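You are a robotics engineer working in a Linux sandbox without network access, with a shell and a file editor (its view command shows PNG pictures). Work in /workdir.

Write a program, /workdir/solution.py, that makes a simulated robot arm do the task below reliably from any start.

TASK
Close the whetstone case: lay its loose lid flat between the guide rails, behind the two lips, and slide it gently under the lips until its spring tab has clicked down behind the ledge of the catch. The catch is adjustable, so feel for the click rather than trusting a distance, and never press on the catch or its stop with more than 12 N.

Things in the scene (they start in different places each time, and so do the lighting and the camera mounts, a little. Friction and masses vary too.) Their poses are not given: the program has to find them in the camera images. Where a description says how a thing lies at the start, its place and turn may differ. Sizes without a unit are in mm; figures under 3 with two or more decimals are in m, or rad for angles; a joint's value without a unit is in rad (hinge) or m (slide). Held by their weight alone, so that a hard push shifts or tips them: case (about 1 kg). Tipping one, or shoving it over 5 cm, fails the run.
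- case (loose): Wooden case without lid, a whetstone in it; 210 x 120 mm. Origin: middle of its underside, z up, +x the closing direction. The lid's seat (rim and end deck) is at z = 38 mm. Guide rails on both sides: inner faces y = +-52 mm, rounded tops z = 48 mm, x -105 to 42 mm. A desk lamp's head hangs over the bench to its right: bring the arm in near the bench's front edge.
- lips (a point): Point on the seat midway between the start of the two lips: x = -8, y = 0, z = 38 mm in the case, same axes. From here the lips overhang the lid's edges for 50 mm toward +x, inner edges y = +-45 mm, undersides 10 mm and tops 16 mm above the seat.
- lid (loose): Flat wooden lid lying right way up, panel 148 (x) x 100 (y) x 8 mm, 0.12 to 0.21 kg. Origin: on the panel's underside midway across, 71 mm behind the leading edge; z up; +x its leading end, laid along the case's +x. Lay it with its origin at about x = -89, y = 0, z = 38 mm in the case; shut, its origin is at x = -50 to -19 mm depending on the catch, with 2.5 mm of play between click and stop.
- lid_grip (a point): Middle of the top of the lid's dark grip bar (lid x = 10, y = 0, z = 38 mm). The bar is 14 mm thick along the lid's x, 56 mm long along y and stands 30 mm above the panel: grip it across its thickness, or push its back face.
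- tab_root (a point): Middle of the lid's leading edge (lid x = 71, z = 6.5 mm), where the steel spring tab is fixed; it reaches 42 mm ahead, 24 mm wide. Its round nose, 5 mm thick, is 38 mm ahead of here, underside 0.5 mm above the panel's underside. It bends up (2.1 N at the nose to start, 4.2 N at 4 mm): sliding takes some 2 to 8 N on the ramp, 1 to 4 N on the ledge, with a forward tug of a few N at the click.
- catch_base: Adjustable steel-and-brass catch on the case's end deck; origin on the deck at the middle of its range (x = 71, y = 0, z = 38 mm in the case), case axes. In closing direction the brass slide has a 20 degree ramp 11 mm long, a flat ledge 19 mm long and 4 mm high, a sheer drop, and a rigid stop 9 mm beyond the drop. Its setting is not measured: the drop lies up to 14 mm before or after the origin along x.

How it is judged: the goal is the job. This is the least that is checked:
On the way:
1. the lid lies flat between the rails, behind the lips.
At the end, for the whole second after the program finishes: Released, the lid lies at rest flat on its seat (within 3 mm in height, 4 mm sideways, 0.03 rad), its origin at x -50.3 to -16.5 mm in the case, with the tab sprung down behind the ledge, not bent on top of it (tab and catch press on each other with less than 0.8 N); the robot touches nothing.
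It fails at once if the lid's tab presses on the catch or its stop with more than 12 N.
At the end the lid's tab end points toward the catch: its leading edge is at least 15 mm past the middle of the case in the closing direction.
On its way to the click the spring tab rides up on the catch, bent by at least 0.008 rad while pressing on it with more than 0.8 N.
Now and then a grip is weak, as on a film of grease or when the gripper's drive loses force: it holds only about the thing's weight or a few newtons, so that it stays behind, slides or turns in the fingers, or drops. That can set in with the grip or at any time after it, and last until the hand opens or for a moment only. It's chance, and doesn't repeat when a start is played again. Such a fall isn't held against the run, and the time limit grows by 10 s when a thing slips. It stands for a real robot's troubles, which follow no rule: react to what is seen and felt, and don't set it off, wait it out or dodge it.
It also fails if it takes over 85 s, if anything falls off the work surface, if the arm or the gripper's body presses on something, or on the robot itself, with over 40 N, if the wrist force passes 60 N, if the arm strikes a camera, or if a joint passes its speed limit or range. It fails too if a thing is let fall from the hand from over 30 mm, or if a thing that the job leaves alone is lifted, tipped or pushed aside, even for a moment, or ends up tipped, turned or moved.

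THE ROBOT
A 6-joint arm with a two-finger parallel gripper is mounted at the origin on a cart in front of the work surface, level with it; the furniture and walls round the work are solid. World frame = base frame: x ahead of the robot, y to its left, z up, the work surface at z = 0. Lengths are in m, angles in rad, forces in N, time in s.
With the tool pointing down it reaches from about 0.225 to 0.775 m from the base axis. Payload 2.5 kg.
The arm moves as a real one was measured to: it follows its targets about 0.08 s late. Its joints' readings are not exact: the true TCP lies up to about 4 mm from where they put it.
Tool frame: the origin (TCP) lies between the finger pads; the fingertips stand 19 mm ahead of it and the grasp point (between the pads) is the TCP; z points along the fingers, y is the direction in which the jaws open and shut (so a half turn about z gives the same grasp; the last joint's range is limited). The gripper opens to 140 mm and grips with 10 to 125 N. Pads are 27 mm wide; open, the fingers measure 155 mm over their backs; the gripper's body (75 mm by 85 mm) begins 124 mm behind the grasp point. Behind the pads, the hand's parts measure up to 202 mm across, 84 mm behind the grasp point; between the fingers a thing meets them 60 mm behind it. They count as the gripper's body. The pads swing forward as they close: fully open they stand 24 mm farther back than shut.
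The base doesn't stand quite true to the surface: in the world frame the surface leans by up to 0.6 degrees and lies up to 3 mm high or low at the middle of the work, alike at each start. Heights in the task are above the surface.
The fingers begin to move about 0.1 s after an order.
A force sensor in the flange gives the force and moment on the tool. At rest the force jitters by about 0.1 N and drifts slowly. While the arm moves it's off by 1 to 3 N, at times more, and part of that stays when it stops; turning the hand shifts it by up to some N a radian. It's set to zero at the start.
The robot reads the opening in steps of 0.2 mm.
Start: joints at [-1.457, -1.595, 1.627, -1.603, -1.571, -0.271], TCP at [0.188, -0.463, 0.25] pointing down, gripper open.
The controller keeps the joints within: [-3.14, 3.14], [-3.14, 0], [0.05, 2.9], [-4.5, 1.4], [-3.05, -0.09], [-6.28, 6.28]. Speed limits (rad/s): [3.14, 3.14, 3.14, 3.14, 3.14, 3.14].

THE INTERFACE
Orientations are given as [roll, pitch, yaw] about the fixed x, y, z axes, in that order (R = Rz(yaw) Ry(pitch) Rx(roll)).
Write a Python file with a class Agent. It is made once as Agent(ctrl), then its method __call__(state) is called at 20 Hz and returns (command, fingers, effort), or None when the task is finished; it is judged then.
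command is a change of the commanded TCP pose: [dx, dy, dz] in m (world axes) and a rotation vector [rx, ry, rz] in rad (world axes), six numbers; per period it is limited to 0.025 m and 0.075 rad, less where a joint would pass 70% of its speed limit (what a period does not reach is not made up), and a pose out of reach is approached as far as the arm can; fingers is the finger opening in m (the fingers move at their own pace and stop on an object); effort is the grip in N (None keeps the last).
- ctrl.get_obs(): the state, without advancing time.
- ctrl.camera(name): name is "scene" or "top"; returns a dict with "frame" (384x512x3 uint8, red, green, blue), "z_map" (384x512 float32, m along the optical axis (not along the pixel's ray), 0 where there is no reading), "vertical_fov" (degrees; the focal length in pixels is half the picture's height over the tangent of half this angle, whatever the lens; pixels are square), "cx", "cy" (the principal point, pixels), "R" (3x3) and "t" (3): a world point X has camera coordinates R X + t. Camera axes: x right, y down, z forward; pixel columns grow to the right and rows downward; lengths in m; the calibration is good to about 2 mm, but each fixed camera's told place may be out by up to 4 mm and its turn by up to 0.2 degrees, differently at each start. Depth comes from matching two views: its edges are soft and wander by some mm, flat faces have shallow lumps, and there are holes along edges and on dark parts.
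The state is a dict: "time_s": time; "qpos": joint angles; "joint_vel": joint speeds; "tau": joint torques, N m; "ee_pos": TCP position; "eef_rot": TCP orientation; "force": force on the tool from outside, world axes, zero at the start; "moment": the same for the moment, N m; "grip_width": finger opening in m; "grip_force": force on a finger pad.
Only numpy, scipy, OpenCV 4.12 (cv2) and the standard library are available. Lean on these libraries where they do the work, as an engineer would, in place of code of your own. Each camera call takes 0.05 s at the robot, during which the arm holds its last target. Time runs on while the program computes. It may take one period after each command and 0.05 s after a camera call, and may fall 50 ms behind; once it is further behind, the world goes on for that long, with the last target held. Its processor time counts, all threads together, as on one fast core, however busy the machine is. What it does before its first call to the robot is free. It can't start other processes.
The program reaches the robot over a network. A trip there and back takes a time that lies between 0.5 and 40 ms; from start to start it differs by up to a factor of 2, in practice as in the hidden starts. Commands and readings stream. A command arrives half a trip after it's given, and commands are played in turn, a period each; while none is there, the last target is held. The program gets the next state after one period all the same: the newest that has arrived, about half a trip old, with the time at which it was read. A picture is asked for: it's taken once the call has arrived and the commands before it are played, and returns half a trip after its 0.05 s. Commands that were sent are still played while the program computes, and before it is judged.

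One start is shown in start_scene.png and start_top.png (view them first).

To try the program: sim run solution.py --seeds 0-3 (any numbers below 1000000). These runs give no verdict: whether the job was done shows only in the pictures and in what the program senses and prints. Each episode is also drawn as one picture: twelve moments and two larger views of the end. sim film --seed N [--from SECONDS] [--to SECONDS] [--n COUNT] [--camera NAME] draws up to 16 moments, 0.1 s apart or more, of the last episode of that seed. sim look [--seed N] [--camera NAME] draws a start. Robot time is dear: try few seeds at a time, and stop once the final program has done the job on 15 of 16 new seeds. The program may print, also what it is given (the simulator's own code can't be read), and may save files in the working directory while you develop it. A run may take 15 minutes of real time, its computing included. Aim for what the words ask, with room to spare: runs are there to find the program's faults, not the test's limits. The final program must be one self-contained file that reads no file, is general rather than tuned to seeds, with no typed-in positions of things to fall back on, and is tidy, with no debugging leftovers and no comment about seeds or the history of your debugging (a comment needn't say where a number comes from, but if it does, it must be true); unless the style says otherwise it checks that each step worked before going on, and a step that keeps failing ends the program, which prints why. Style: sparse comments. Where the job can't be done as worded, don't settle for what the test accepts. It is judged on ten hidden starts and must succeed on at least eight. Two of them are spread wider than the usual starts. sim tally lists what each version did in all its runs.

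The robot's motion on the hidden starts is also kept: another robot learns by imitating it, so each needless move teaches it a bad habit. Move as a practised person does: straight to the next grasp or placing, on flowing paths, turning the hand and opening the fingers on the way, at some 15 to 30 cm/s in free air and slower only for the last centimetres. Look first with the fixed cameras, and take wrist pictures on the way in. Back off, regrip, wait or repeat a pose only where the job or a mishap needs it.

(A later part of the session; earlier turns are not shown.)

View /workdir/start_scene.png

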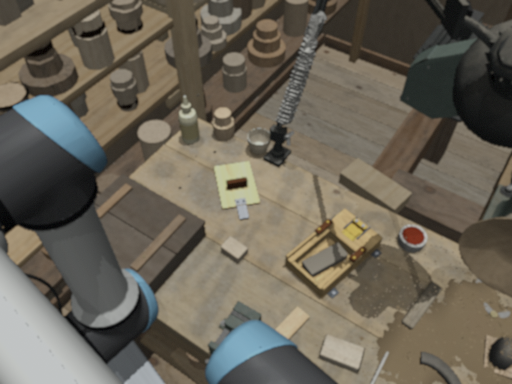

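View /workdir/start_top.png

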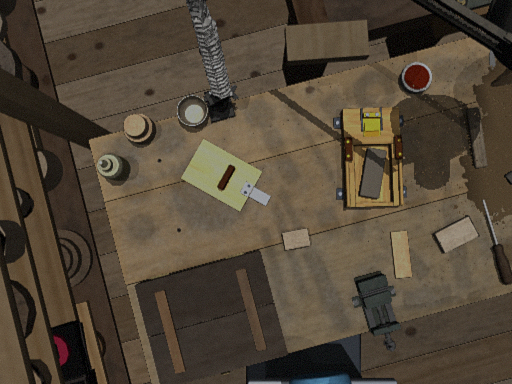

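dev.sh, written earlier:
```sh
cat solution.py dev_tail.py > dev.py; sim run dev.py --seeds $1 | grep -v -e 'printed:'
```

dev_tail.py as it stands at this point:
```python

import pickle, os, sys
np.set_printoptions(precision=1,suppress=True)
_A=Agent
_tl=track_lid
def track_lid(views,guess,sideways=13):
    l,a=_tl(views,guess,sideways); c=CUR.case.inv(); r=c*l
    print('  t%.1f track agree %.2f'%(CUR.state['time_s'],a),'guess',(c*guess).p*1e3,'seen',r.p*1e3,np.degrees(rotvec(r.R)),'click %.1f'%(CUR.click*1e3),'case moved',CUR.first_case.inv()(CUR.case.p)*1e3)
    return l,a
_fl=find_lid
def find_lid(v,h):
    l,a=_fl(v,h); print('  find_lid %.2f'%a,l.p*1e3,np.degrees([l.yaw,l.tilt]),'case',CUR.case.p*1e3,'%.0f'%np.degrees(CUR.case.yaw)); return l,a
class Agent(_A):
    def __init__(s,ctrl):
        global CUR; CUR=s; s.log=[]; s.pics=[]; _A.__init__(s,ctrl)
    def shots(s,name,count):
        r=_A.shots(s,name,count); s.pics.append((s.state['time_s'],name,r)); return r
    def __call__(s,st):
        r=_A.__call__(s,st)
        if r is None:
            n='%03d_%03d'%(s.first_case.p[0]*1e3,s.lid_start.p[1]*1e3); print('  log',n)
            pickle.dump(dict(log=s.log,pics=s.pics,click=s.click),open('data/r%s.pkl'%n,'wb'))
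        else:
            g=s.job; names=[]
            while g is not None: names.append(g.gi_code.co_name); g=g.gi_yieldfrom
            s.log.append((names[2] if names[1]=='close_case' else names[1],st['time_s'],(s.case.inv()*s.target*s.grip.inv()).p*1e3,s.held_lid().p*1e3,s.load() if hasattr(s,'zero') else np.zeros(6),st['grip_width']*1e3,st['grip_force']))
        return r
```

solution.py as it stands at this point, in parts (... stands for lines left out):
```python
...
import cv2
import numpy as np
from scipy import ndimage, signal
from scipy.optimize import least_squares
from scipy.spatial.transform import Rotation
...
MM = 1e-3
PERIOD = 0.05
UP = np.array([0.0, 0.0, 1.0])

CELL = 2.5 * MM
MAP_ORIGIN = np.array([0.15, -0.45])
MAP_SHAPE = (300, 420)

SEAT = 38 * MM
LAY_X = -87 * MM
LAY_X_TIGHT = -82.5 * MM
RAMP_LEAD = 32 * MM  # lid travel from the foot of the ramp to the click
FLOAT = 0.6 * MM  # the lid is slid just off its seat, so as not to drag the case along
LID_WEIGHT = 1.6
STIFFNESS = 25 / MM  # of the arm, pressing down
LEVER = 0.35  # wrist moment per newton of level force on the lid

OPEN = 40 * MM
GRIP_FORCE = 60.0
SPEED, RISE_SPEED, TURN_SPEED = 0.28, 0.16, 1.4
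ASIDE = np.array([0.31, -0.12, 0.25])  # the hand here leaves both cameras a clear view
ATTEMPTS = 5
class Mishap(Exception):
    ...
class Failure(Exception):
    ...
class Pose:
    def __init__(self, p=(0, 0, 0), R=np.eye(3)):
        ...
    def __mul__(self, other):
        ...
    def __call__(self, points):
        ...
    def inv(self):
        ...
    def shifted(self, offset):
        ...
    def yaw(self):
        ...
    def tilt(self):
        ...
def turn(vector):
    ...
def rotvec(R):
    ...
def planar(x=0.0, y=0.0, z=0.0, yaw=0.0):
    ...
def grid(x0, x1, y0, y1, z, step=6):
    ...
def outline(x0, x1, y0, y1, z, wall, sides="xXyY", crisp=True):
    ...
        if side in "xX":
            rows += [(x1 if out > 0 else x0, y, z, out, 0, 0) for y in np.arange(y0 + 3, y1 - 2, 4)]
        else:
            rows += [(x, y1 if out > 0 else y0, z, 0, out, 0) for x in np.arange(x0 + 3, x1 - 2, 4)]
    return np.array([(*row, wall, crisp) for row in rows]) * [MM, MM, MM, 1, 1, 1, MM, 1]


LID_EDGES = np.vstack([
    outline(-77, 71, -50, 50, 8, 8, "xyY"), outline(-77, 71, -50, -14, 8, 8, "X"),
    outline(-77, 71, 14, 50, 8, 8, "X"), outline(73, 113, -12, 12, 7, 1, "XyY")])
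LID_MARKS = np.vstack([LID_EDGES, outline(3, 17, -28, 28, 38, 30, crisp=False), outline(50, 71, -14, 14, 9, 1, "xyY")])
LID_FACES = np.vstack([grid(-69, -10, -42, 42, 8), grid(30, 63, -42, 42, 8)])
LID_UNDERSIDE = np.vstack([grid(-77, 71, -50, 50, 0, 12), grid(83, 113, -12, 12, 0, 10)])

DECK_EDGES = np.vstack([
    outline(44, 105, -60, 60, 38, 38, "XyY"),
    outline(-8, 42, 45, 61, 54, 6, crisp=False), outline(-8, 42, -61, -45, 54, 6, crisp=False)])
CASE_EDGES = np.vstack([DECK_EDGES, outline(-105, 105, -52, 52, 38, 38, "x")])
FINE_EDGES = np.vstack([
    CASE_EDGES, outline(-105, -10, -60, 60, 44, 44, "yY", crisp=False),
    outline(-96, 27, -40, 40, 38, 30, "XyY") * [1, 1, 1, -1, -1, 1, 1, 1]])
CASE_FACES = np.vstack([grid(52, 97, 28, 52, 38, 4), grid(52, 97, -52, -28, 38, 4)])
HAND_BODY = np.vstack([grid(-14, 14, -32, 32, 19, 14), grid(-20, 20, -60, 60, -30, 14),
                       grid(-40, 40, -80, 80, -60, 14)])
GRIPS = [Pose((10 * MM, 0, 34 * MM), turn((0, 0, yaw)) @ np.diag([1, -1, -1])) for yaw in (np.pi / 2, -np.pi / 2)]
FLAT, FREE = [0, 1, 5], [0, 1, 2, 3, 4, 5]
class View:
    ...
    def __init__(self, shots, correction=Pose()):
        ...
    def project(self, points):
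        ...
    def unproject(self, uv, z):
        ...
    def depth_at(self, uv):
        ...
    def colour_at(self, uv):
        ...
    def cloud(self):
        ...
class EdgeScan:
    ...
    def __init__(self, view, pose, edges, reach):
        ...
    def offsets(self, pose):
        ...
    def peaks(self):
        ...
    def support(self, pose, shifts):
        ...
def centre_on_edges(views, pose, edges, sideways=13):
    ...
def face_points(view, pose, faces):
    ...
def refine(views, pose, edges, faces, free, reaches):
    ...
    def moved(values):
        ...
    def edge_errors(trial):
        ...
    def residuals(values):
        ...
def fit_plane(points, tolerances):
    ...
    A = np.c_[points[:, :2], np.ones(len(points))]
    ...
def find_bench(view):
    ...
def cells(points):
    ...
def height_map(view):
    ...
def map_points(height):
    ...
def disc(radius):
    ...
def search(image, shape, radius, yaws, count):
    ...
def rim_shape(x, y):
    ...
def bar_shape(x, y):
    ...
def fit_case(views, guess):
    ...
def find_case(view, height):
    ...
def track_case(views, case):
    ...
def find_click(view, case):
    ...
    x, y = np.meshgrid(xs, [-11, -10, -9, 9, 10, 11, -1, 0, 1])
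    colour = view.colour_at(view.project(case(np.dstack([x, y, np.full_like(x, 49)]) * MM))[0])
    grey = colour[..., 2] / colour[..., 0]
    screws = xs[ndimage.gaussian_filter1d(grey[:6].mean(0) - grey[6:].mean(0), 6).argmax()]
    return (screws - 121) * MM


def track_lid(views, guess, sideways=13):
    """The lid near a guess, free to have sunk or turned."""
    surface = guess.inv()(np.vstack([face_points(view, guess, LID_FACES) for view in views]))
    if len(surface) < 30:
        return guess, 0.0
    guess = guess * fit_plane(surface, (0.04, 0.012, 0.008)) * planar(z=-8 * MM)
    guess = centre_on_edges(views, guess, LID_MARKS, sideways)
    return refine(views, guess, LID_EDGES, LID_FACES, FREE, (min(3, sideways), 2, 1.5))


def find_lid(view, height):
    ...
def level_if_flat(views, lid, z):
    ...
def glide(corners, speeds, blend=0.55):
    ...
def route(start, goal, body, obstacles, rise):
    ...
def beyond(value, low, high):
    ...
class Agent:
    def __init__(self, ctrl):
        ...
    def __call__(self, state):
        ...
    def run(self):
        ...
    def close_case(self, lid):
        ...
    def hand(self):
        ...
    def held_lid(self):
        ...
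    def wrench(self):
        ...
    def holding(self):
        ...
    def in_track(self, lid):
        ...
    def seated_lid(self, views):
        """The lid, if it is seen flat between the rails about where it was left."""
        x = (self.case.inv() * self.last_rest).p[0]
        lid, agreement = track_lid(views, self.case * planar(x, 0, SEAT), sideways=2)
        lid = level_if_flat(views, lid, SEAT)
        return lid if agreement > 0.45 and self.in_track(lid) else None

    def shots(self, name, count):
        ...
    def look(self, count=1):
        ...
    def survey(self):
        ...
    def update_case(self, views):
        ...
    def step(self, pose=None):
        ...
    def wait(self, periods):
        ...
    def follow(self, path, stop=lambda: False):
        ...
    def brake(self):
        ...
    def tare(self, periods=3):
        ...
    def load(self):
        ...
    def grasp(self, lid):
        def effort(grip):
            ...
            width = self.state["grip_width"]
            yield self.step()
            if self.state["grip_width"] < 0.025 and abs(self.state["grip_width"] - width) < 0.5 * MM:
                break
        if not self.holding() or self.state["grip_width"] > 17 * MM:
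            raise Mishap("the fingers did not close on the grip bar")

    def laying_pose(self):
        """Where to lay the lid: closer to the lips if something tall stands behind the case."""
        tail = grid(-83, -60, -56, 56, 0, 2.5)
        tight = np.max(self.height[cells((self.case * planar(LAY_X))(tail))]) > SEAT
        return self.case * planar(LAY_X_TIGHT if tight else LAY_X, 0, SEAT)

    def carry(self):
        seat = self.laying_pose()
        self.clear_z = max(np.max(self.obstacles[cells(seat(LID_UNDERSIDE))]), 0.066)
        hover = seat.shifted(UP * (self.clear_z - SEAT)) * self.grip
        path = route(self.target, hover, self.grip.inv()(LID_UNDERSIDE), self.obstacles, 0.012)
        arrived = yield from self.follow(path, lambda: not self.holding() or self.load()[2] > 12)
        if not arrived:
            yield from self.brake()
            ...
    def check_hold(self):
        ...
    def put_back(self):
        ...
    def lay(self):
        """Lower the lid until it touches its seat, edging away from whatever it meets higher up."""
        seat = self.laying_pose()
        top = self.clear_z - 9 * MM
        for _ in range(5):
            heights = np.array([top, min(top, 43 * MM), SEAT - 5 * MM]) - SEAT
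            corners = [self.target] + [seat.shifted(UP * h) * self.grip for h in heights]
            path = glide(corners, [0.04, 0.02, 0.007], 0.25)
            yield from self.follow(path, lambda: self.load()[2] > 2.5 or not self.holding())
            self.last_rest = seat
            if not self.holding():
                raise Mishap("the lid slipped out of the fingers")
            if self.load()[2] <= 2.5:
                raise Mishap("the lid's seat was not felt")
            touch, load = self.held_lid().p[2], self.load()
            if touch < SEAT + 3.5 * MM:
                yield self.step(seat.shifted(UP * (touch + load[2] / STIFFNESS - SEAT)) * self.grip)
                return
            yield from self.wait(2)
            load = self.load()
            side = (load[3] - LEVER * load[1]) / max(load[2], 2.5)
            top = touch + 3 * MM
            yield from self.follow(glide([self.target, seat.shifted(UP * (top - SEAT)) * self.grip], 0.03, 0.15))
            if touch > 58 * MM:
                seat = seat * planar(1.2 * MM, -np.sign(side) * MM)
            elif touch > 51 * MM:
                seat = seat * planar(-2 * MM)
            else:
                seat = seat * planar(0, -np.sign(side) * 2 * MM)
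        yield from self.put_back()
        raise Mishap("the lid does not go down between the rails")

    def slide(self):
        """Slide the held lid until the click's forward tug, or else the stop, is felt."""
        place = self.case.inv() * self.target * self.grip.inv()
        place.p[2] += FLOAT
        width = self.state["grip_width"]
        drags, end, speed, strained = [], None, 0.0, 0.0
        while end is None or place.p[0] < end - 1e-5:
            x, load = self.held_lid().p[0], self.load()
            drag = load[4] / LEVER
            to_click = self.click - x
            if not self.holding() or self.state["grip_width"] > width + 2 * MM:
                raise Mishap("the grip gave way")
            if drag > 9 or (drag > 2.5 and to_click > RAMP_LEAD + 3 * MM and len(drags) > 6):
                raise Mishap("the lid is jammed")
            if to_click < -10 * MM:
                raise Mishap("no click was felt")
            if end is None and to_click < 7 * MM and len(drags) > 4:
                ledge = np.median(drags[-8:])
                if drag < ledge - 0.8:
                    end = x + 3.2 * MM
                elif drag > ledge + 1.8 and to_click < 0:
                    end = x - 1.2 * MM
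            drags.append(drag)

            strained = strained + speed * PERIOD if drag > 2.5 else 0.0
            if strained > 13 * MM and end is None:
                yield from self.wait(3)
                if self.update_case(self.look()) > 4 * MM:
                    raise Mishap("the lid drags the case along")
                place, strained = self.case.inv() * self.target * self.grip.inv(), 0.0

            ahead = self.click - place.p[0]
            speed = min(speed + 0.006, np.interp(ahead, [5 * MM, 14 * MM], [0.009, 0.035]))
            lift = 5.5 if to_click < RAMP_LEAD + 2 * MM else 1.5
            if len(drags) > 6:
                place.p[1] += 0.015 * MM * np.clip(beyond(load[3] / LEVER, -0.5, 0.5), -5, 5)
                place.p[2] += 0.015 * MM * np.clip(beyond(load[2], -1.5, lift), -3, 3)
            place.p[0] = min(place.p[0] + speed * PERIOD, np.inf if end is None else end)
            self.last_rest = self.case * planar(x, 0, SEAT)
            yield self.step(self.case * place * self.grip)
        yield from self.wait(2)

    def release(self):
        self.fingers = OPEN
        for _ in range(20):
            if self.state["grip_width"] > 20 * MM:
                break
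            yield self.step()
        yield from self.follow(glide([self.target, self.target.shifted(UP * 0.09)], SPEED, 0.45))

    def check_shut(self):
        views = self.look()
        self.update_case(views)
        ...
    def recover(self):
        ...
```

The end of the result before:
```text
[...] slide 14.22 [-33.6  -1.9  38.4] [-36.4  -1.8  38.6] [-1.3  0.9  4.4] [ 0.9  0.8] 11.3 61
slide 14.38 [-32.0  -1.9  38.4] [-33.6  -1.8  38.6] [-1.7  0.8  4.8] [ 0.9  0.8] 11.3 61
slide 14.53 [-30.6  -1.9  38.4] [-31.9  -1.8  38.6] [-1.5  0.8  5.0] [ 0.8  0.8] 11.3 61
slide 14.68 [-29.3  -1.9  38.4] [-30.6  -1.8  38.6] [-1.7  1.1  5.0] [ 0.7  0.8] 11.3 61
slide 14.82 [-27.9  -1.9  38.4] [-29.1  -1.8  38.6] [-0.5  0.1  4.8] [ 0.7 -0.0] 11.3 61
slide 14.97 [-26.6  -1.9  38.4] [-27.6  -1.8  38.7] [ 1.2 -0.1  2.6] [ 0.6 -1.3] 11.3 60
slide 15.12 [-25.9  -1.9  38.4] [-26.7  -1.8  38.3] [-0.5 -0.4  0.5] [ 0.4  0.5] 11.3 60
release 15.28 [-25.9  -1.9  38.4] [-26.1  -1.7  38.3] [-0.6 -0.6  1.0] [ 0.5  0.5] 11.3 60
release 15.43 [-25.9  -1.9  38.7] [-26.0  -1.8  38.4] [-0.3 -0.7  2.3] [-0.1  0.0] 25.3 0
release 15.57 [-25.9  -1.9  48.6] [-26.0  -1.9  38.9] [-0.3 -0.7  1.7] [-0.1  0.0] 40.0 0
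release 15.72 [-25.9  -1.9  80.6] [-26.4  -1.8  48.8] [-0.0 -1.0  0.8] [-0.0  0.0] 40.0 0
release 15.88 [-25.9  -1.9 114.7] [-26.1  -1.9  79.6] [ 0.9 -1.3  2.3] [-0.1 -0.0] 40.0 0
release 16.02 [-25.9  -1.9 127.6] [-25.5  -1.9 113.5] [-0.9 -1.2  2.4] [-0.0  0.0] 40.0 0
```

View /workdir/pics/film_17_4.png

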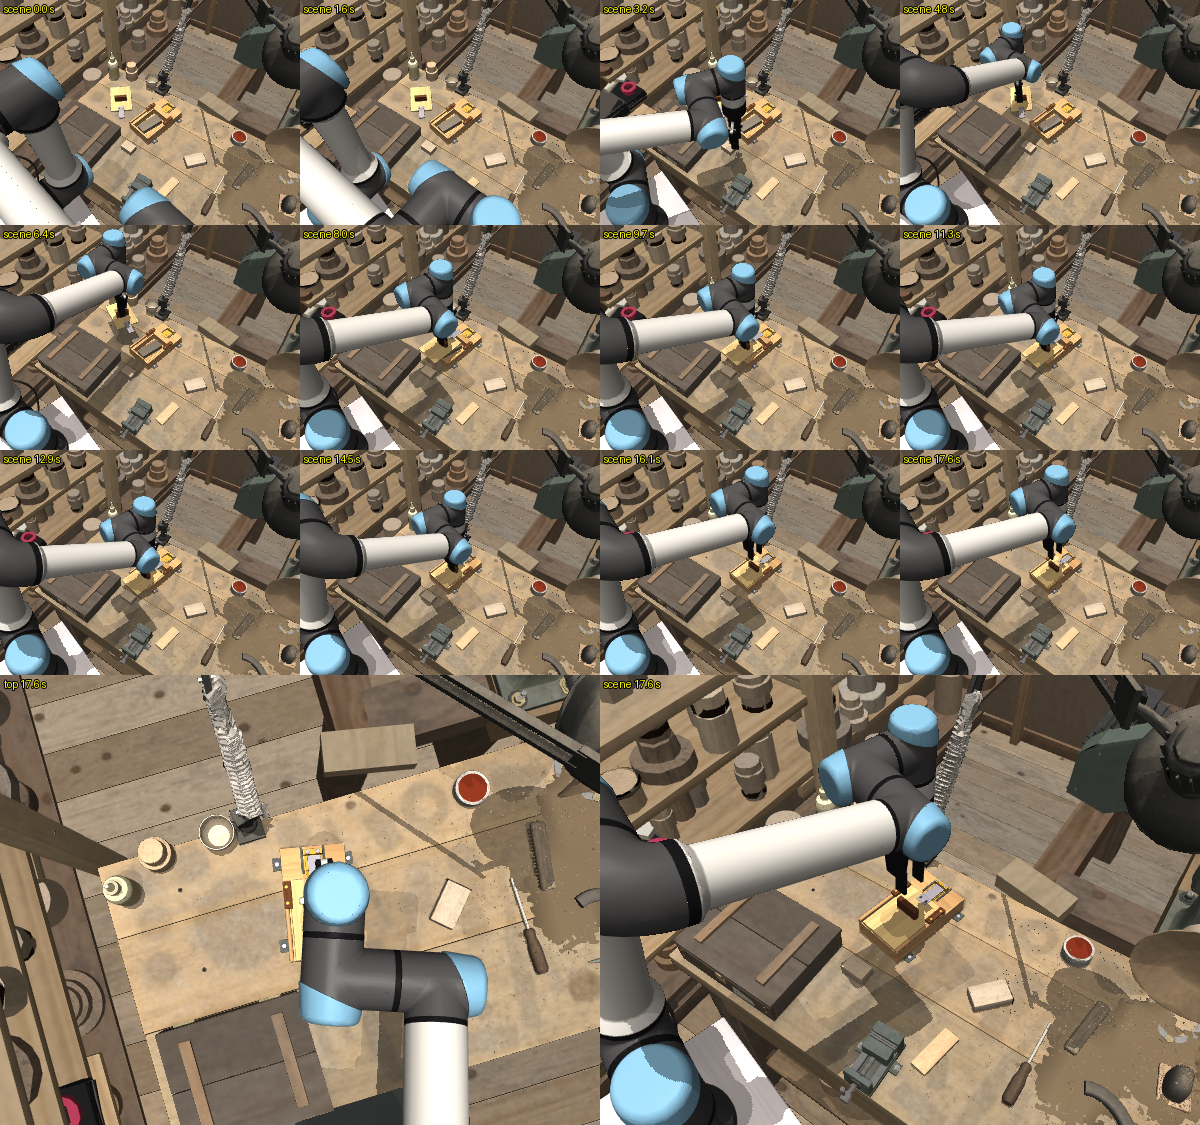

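```bash
cd /workdir; mkdir -p looks; for s in $(seq 100 147); do f=$(sim look --seed $s --camera top | sed 's/picture: //'); cp $f looks/$s.png; done; python3 - <<'E'
import cv2,numpy as np
ims=[]
for s in range(100,148):
    im=cv2.imread(f'/workdir/looks/{s}.png'); im=cv2.resize(im,(512,384))[70:340,80:440]; im=cv2.resize(im,(300,225),interpolation=cv2.INTER_AREA); cv2.putText(im,str(s),(3,15),0,.5,(0,255,255)); ims.append(im)
cv2.imwrite('/workdir/m.png',np.vstack([np.hstack(ims[i:i+6]) for i in range(0,48,6)]))
E
```

View /workdir/m.png

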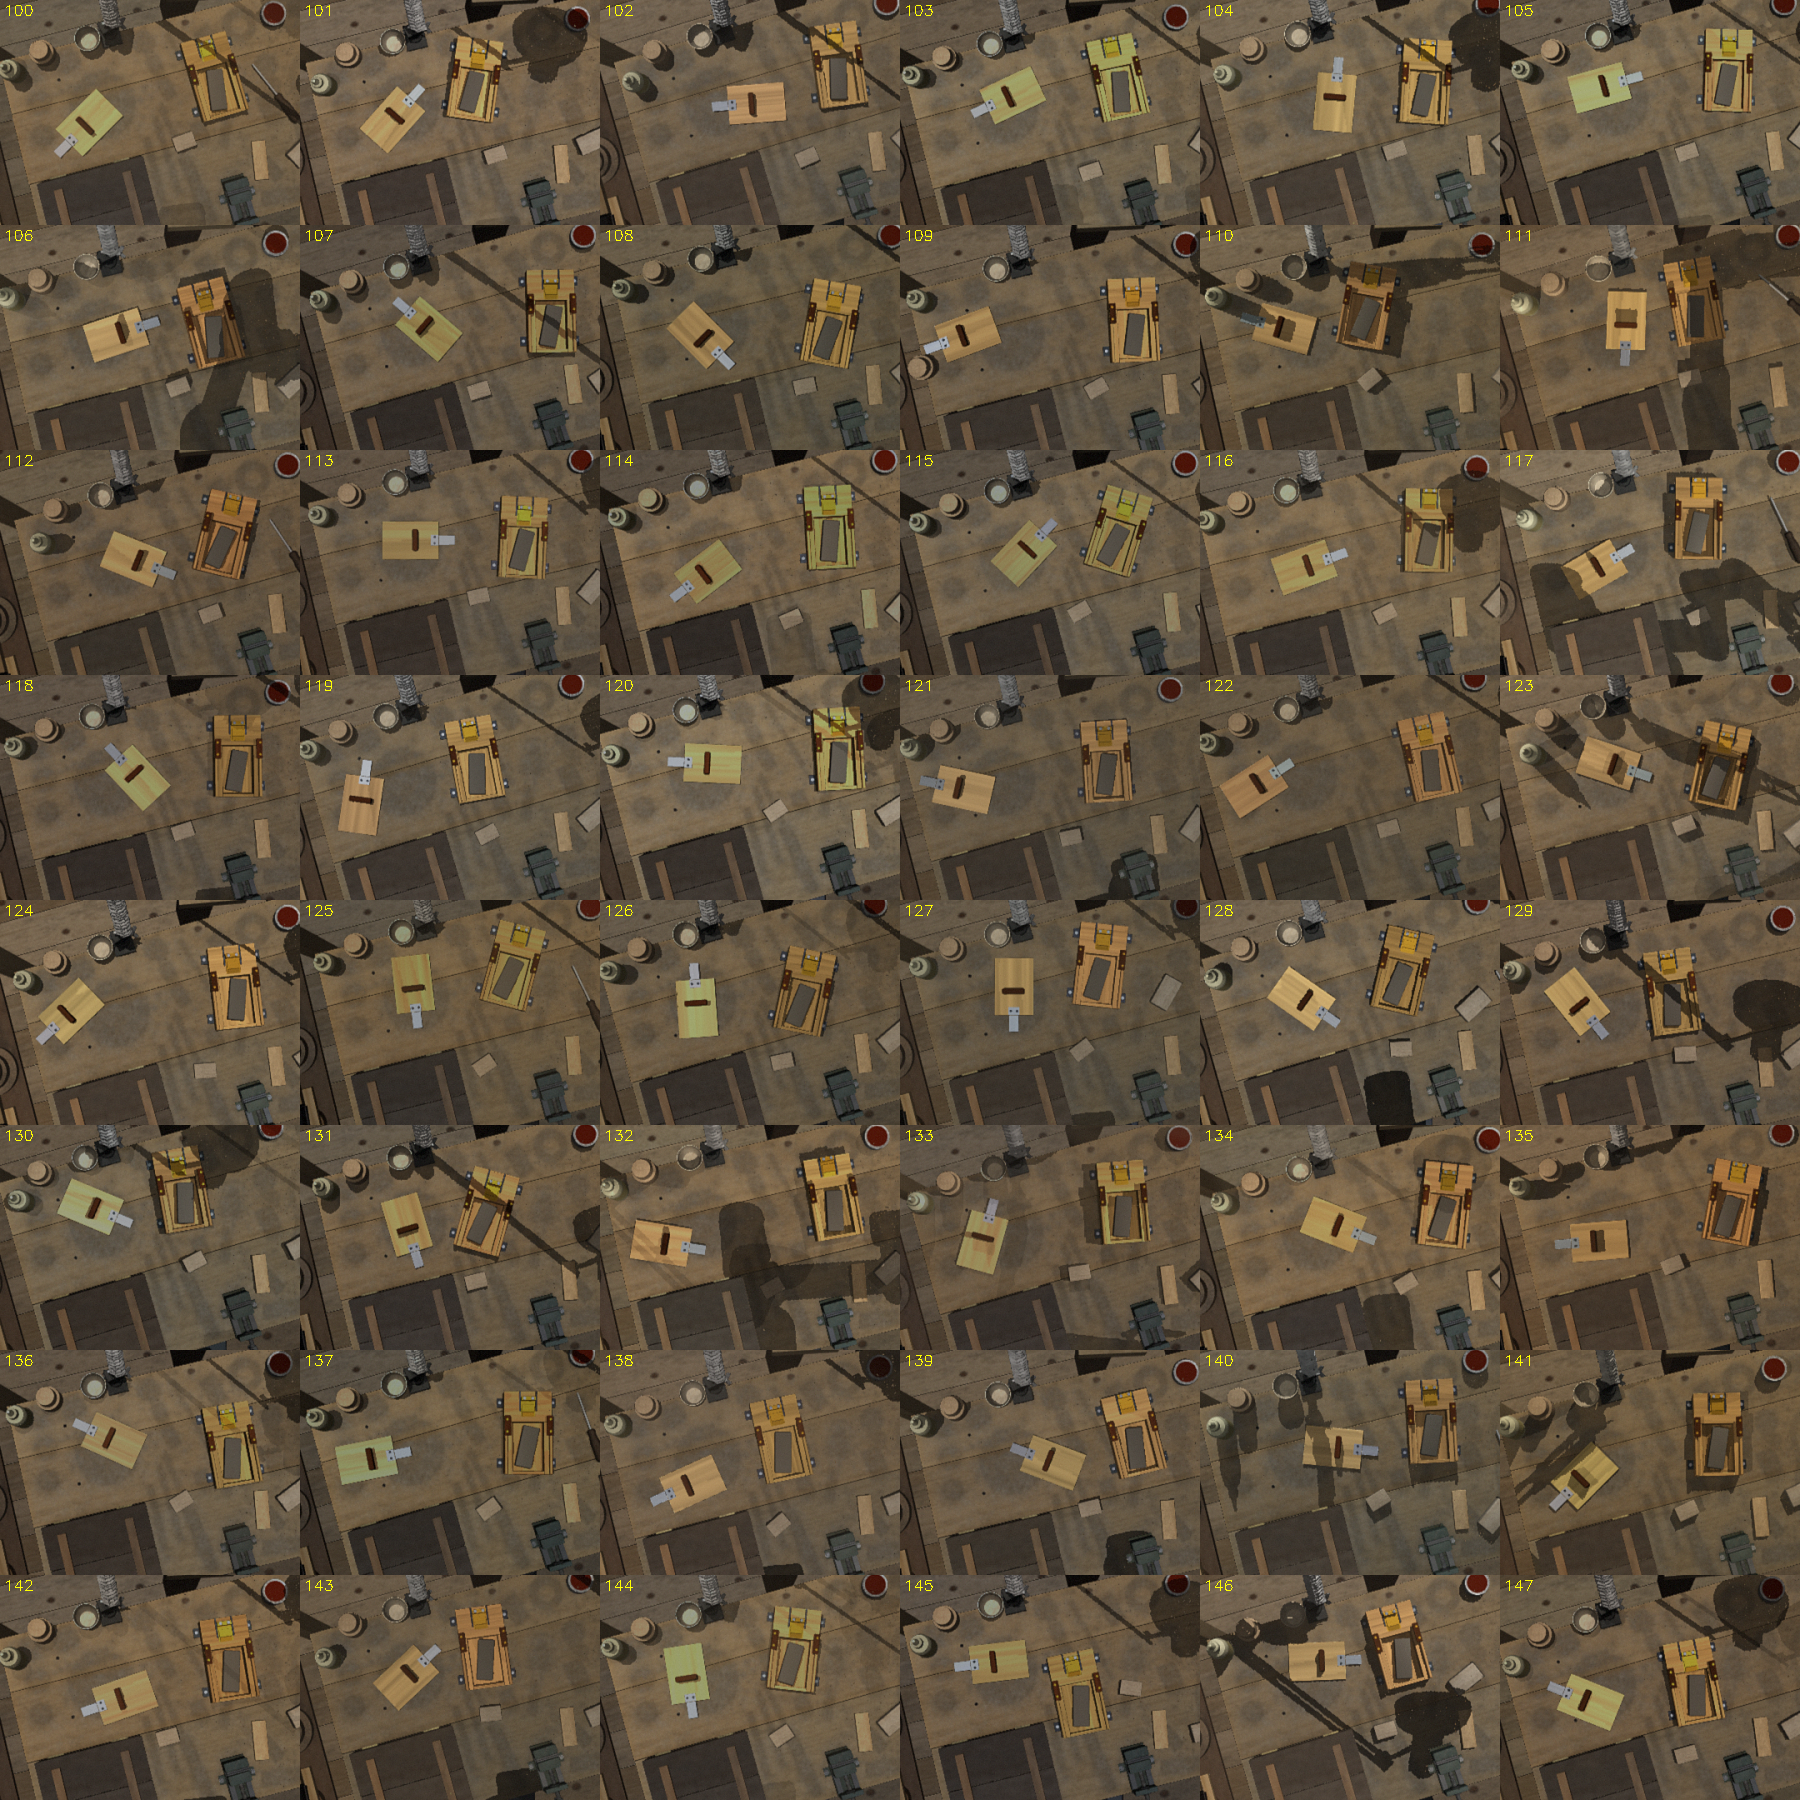

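```bash
cd /workdir; cat > ed.py <<'E'
s=open('solution.py').read()
def rep(a,b):
    global s
    assert s.count(a)==1,(s.count(a),a)
    s=s.replace(a,b)
def between(a,b,new):
    global s
    i=s.index(a); j=s.index(b,i); s=s[:i]+new+s[j:]
def save(): open('solution.py','w').write(s)
E
python3 - <<'E'
from ed import *
between("LID_EDGES = np","LID_FACES =",'''LID_ENDS = np.vstack([
    outline(-77, 71, -50, 50, 8, 8, "x"), outline(-77, 71, -50, -14, 8, 8, "X"),
    outline(-77, 71, 14, 50, 8, 8, "X"), outline(73, 113, -12, 12, 7, 1, "XyY"), outline(50, 71, -14, 14, 9, 1, "xyY")])
LID_EDGES = np.vstack([LID_ENDS, outline(-77, 71, -50, 50, 8, 8, "yY")])
LID_MARKS = np.vstack([LID_EDGES, outline(3, 17, -28, 28, 38, 30, crisp=False)])
''')
rep("def track_lid(views, guess, sideways=13)","def track_lid(views, guess)")
rep('''    guess = centre_on_edges(views, guess, LID_MARKS, sideways)
    return refine(views, guess, LID_EDGES, LID_FACES, FREE, (min(3, sideways), 2, 1.5))''','''    return refine(views, centre_on_edges(views, guess, LID_MARKS), LID_EDGES, LID_FACES, FREE, (3, 2, 1.5))''')
between("        lid, agreement = track_lid(views, self.case * planar(x","    def shots",'''        guess = centre_on_edges(views, self.case * planar(x, 0, SEAT), LID_MARKS, sideways=2)
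        lid, agreement = refine(views, guess, LID_ENDS, LID_FACES, FLAT, (2, 1.5))
        heights = np.concatenate([face_points(view, lid, LID_FACES)[:, 2] for view in views]) - SEAT - 8 * MM
        flat = len(heights) > 30 and abs(np.median(heights)) < 3.5 * MM
        return lid if agreement > 0.45 and flat and self.in_track(lid) else None

''')
between("    def laying_pose","    def carry",'''    def laying_pose(self):
        """Where to lay the lid: close to the lips and a little aside if something tall stands behind the case."""
        tail = grid(-81, -60, -54, 54, 0, 2.5)
        tall = self.height[cells((self.case * planar(LAY_X))(tail))] > SEAT
        if tall.any():
            return self.case * planar(LAY_X_TIGHT, -1.3 * MM * np.sign(tail[tall, 1].mean()), SEAT)
        return self.case * planar(LAY_X, 0, SEAT)

''')
rep("-82.5 * MM","-81.5 * MM")
rep("min(top, 43 * MM)","min(top, 41.5 * MM)")
rep("seat * planar(1.2 * MM, -np.sign(side) * MM)","seat * planar(0.8 * MM, -np.sign(side) * 0.8 * MM)")
between("    def slide","    def release",'''    def slide(self):
        """Slide the held lid until the click's forward tug, or else the stop, is felt."""
        place = (self.case.inv() * self.target * self.grip.inv()).shifted(UP * FLOAT)
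        width = self.state["grip_width"]
        loads, speed, strained = [], 0.0, 0.0
        end, tab_load = np.inf, 0.0
        while True:
            x, load = self.held_lid().p[0], self.load()
            loads.append(load)
            settled = len(loads) > 6
            to_click = self.click - x
            on_catch = to_click < RAMP_LEAD
            drag = (load[4] + on_catch * NOSE_REACH * load[2]) / LEVER
            self.last_rest = self.case * planar(x, 0, SEAT)
            if not self.holding() or self.state["grip_width"] > width + 2 * MM:
                raise Mishap("the grip gave way")
            if settled and drag > (9 if on_catch else 2.5):
                raise Mishap("the lid is jammed")
            if to_click < -10 * MM:
                raise Mishap("no click was felt")

            if end == np.inf and settled and to_click < 7 * MM:
                ledge = np.median(loads[-9:], 0)
                change = (load[4] - ledge[4]) / LEVER
                if change < -0.7:
                    end, tab_load = x + 3.1 * MM, ledge[2]
                elif change > 1.8 and to_click < 0:
                    end, tab_load = x - 1.2 * MM, 0.0
            elif abs(x - end) < 0.6 * MM and place.p[0] == end:
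                if tab_load < 2 or load[2] < tab_load - 1:
                    return
                end = np.inf

            strained = strained + speed * PERIOD if drag > 2.3 else 0.0
            if strained > 13 * MM and end == np.inf:
                yield from self.wait(3)
                if self.update_case(self.look()) > 4 * MM:
                    raise Mishap("the lid drags the case along")
                place, speed, strained = self.case.inv() * self.target * self.grip.inv(), 0.0, 0.0

            if settled:
                place.p[1] += GIVE * np.clip(beyond(load[3] / LEVER, -0.5, 0.5), -5, 5)
                place.p[2] += GIVE * np.clip(beyond(load[2], -1.5, 5.5 if on_catch else 1.5), -3, 3)
            speed = min(speed + 0.006, np.interp(self.click - place.p[0], [4 * MM, 13 * MM], [0.009, 0.035]))
            place.p[0] = min(place.p[0] + speed * PERIOD, end)
            yield self.step(self.case * place * self.grip)

''')
rep("elif abs(x - end) < 0.6 * MM and place.p[0] == end:","elif place.p[0] == end and (abs(x - end) < 0.6 * MM or speed == 0):")
rep("""            speed = min(speed + 0.006, np.interp(self.click - place.p[0], [4 * MM, 13 * MM], [0.009, 0.035]))
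""","""            wanted = 0 if place.p[0] == end else np.interp(self.click - place.p[0], [4 * MM, 13 * MM], [0.009, 0.035])
            speed = min(speed + 0.006, wanted)
""")
rep("elif place.p[0] == end and (abs(x - end) < 0.6 * MM or speed == 0):","elif resting > 2:")
rep("loads, speed, strained = [], 0.0, 0.0","loads, speed, strained, resting = [], 0.0, 0.0, 0")
rep("""                end = np.inf

""","""                end = np.inf

""")
rep("""            wanted = 0 if place.p[0] == end else np.interp(self.click - place.p[0], [4 * MM, 13 * MM], [0.009, 0.035])
            speed = min(speed + 0.006, wanted)
            place.p[0] = min(place.p[0] + speed * PERIOD, end)
""","""            speed = min(speed + 0.006, np.interp(self.click - place.p[0], [4 * MM, 13 * MM], [0.009, 0.035]))
            place.p[0] = min(place.p[0] + speed * PERIOD, end)
            resting = resting + 1 if place.p[0] == end else 0
""")
rep("RAMP_LEAD = 32 * MM  # lid travel from the foot of the ramp to the click","RAMP_LEAD = 34 * MM  # the tab can be on the catch this far before the click\nNOSE_REACH = 99 * MM  # from the grip bar to the tab's nose")
rep("LEVER =","GIVE = 0.015 * MM  # per newton and period, when the sliding lid rubs\nLEVER =")
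save()
E
python3 - <<'E'
s=open('/workdir/dev_tail.py').read()
s=s.replace("def track_lid(views,guess,sideways=13):\n    l,a=_tl(views,guess,sideways)","def track_lid(views,guess):\n    l,a=_tl(views,guess)")
s=s.replace("class Agent(_A):","""_rf=refine
def refine(views,pose,edges,*k):
    l,a=_rf(views,pose,edges,*k)
    if edges is LID_ENDS:
        r=CUR.case.inv()*l; h=np.concatenate([face_points(v,l,LID_FACES)[:,2] for v in views])-.046
        print('  t%.1f seated agree %.2f'%(CUR.state['time_s'],a),r.p*1e3,'yaw %.1f dz %.1f past click %.1f'%(np.degrees(r.yaw),np.median(h)*1e3,(r.p[0]-CUR.click)*1e3),'case moved',CUR.first_case.inv()(CUR.case.p)*1e3)
    return l,a
class Agent(_A):""")
s=s.replace("print('  log',n)","""print('  log',n)
            for tag in ('lay','slide'):
                L=[e for e in s.log if e[0]==tag]
                if L:
                    l=np.array([e[4] for e in L]); k=6 if tag=='slide' else 0
                    print('  ',tag,'%.1fs'%(len(L)*.05),'end',L[-1][3],'Fz %.1f..%.1f last %.1f My/L %.1f..%.1f Mx/L %.1f..%.1f'%(l[k:,2].min(),l[k:,2].max(),l[-1,2],l[k:,4].min()/.35,l[k:,4].max()/.35,l[k:,3].min()/.35,l[k:,3].max()/.35))""")
open('/workdir/dev_tail.py','w').write(s)
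E
bash dev.sh 109-111; bash dev.sh 145-146; bash dev.sh 141-141
```

```text
seed 109: ran (15.78 s, 1.06 s of it while the program computed)
  peaks (forces smoothed over 0.04 s; joint_speed as a share of its limit): {'wrist_N': 11.79, 'joint_speed': 0.25}
      find_lid 0.98 [559.9 347.1  -0.3] [111.3   2.2] case [602.8 -71.9   0. ] 4
      t8.8 track agree 0.64 guess [-87.   0.  66.] seen [-85.1  -0.8  68.7] [ 1.  -1.8  0.1] click -43.5 case moved [0. 0. 0.]
      t14.3 seated agree 0.64 [-42.6  -1.5  38. ] yaw 0.4 dz 0.0 past click 0.9 case moved [0. 0. 0.]
    The case is shut.
      log 602_347
       lay 2.1s end [-87.    0.1  36.1] Fz -0.2..9.7 last 9.7 My/L -0.2..2.7 Mx/L -0.1..1.2
       slide 2.2s end [-41.7   0.1  36.9] Fz -0.2..4.2 last 0.1 My/L -2.3..1.0 Mx/L -0.1..0.0
seed 110: ran (14.6 s, 0.58 s of it while the program computed)
  peaks (forces smoothed over 0.04 s; joint_speed as a share of its limit): {'wrist_N': 8.58, 'joint_speed': 0.34}
      find_lid 0.99 [568.3 299.3  -0.2] [76.   1.8] case [629.9  87.4   0. ] -9
      t7.5 track agree 0.87 guess [-87.   0.  66.] seen [-88.5  -2.3  67.9] [ 2.1 -0.6  0.2] click -31.5 case moved [0. 0. 0.]
      t13.1 seated agree 0.72 [-29.1  -0.3  38. ] yaw 1.0 dz 0.0 past click 2.4 case moved [0. 0. 0.]
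    The case is shut.
      log 629_299
       lay 1.9s end [-87.1   0.   37.4] Fz -0.2..7.3 last 7.3 My/L -0.1..2.1 Mx/L -0.3..0.1
       slide 2.6s end [-29.7  -0.   38.1] Fz -0.5..3.7 last 0.4 My/L -3.0..1.2 Mx/L -0.1..0.1
seed 111: ran (14.78 s, 0.41 s of it while the program computed)
  peaks (forces smoothed over 0.04 s; joint_speed as a share of its limit): {'wrist_N': 7.0, 'joint_speed': 0.4}
      find_lid 1.00 [594.1 209.2  -0. ] [176.8   0.7] case [639.4  36.4   0. ] 9
      t8.1 track agree 0.79 guess [-87.  -0.  66.] seen [-84.7  -0.3  67.1] [ 2.1 -0.5 -0.2] click -37.8 case moved [0. 0. 0.]
      t13.3 seated agree 0.59 [-37.2   0.9  38. ] yaw -0.0 dz 0.0 past click 0.6 case moved [0. 0. 0.]
    The case is shut.
      log 639_209
       lay 1.8s end [-87.    0.1  37.8] Fz -1.0..5.4 last 5.4 My/L -0.1..1.2 Mx/L -0.0..0.7
       slide 2.2s end [-37.4   0.   38.5] Fz -0.8..3.9 last 0.0 My/L -1.6..1.0 Mx/L -0.2..0.0
seed 109 drawn, picture: /workdir/pics/film_20_109.png
seed 110 drawn, picture: /workdir/pics/film_20_110.png
seed 111 drawn, picture: /workdir/pics/film_20_111.png
3 run
seed 145: ran (14.97 s, 0.95 s of it while the program computed)
  peaks (forces smoothed over 0.04 s; joint_speed as a share of its limit): {'wrist_N': 12.58, 'joint_speed': 0.33}
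      find_lid 0.97 [583.6 255.1   0.3] [98.5  3.9] case [508.1  46.9   0. ] 13
      t7.9 track agree 0.74 guess [-87.  -0.  66.] seen [-83.9   1.6  68.1] [-0.3 -1.7  0.5] click -32.0 case moved [0. 0. 0.]
      t13.5 seated agree 0.71 [-30.1  -0.7  38. ] yaw 0.5 dz 0.1 past click 1.9 case moved [0. 0. 0.]
    The case is shut.
      log 508_255
       lay 1.9s end [-87.    0.   37.2] Fz -0.9..5.8 last 5.8 My/L -0.1..1.2 Mx/L -0.0..0.6
       slide 2.6s end [-30.5   0.   37.9] Fz -0.9..3.9 last -0.0 My/L -2.6..1.0 Mx/L -0.1..0.0
seed 146: ran (14.33 s, 0.61 s of it while the program computed)
  peaks (forces smoothed over 0.04 s; joint_speed as a share of its limit): {'wrist_N': 7.57, 'joint_speed': 0.54}
      find_lid 0.93 [606.5 218.7  -0.3] [-88.8   0.2] case [642.   10.3   0. ] 14
      t7.5 track agree 0.69 guess [-87.   0.  66.] seen [-83.2   4.4  67.6] [ 2.1 -1.3  0.1] click -36.5 case moved [0. 0. 0.]
      t12.8 seated agree 0.83 [-35.3  -0.1  38. ] yaw 0.3 dz -0.7 past click 1.2 case moved [0. 0. 0.]
    The case is shut.
      log 641_218
       lay 1.8s end [-87.    0.1  37.9] Fz -0.3..5.6 last 5.6 My/L -0.1..1.1 Mx/L -0.0..0.9
       slide 2.4s end [-35.2   0.   38.6] Fz -0.6..4.7 last 0.7 My/L -1.3..0.9 Mx/L -0.1..0.1
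seed 145 drawn, picture: /workdir/pics/film_22_145.png
seed 146 drawn, picture: /workdir/pics/film_22_146.png
2 run
seed 141: ran (14.98 s, 0.63 s of it while the program computed)
  peaks (forces smoothed over 0.04 s; joint_speed as a share of its limit): {'wrist_N': 5.06, 'joint_speed': 0.38}
      find_lid 0.99 [520.8 282.3  -0. ] [135.5   1.4] case [627.7 -57.6   0. ] 1
      t8.0 track agree 0.87 guess [-87.   0.  66.] seen [-85.3   3.6  66.9] [ 0.6 -1.6  0.1] click -26.8 case moved [0. 0. 0.]
      t13.5 seated agree 0.76 [-25.4  -1.7  38. ] yaw 1.4 dz -0.4 past click 1.4 case moved [0. 0. 0.]
    The case is shut.
      log 627_282
       lay 1.8s end [-87.1   0.1  38.1] Fz -1.0..3.3 last 3.3 My/L -0.0..0.6 Mx/L -0.1..0.3
       slide 2.7s end [-25.6   0.   38.6] Fz -0.4..3.6 last 0.2 My/L -2.1..0.9 Mx/L -0.1..0.0
seed 141 drawn, picture: /workdir/pics/film_23_141.png
1 run
```

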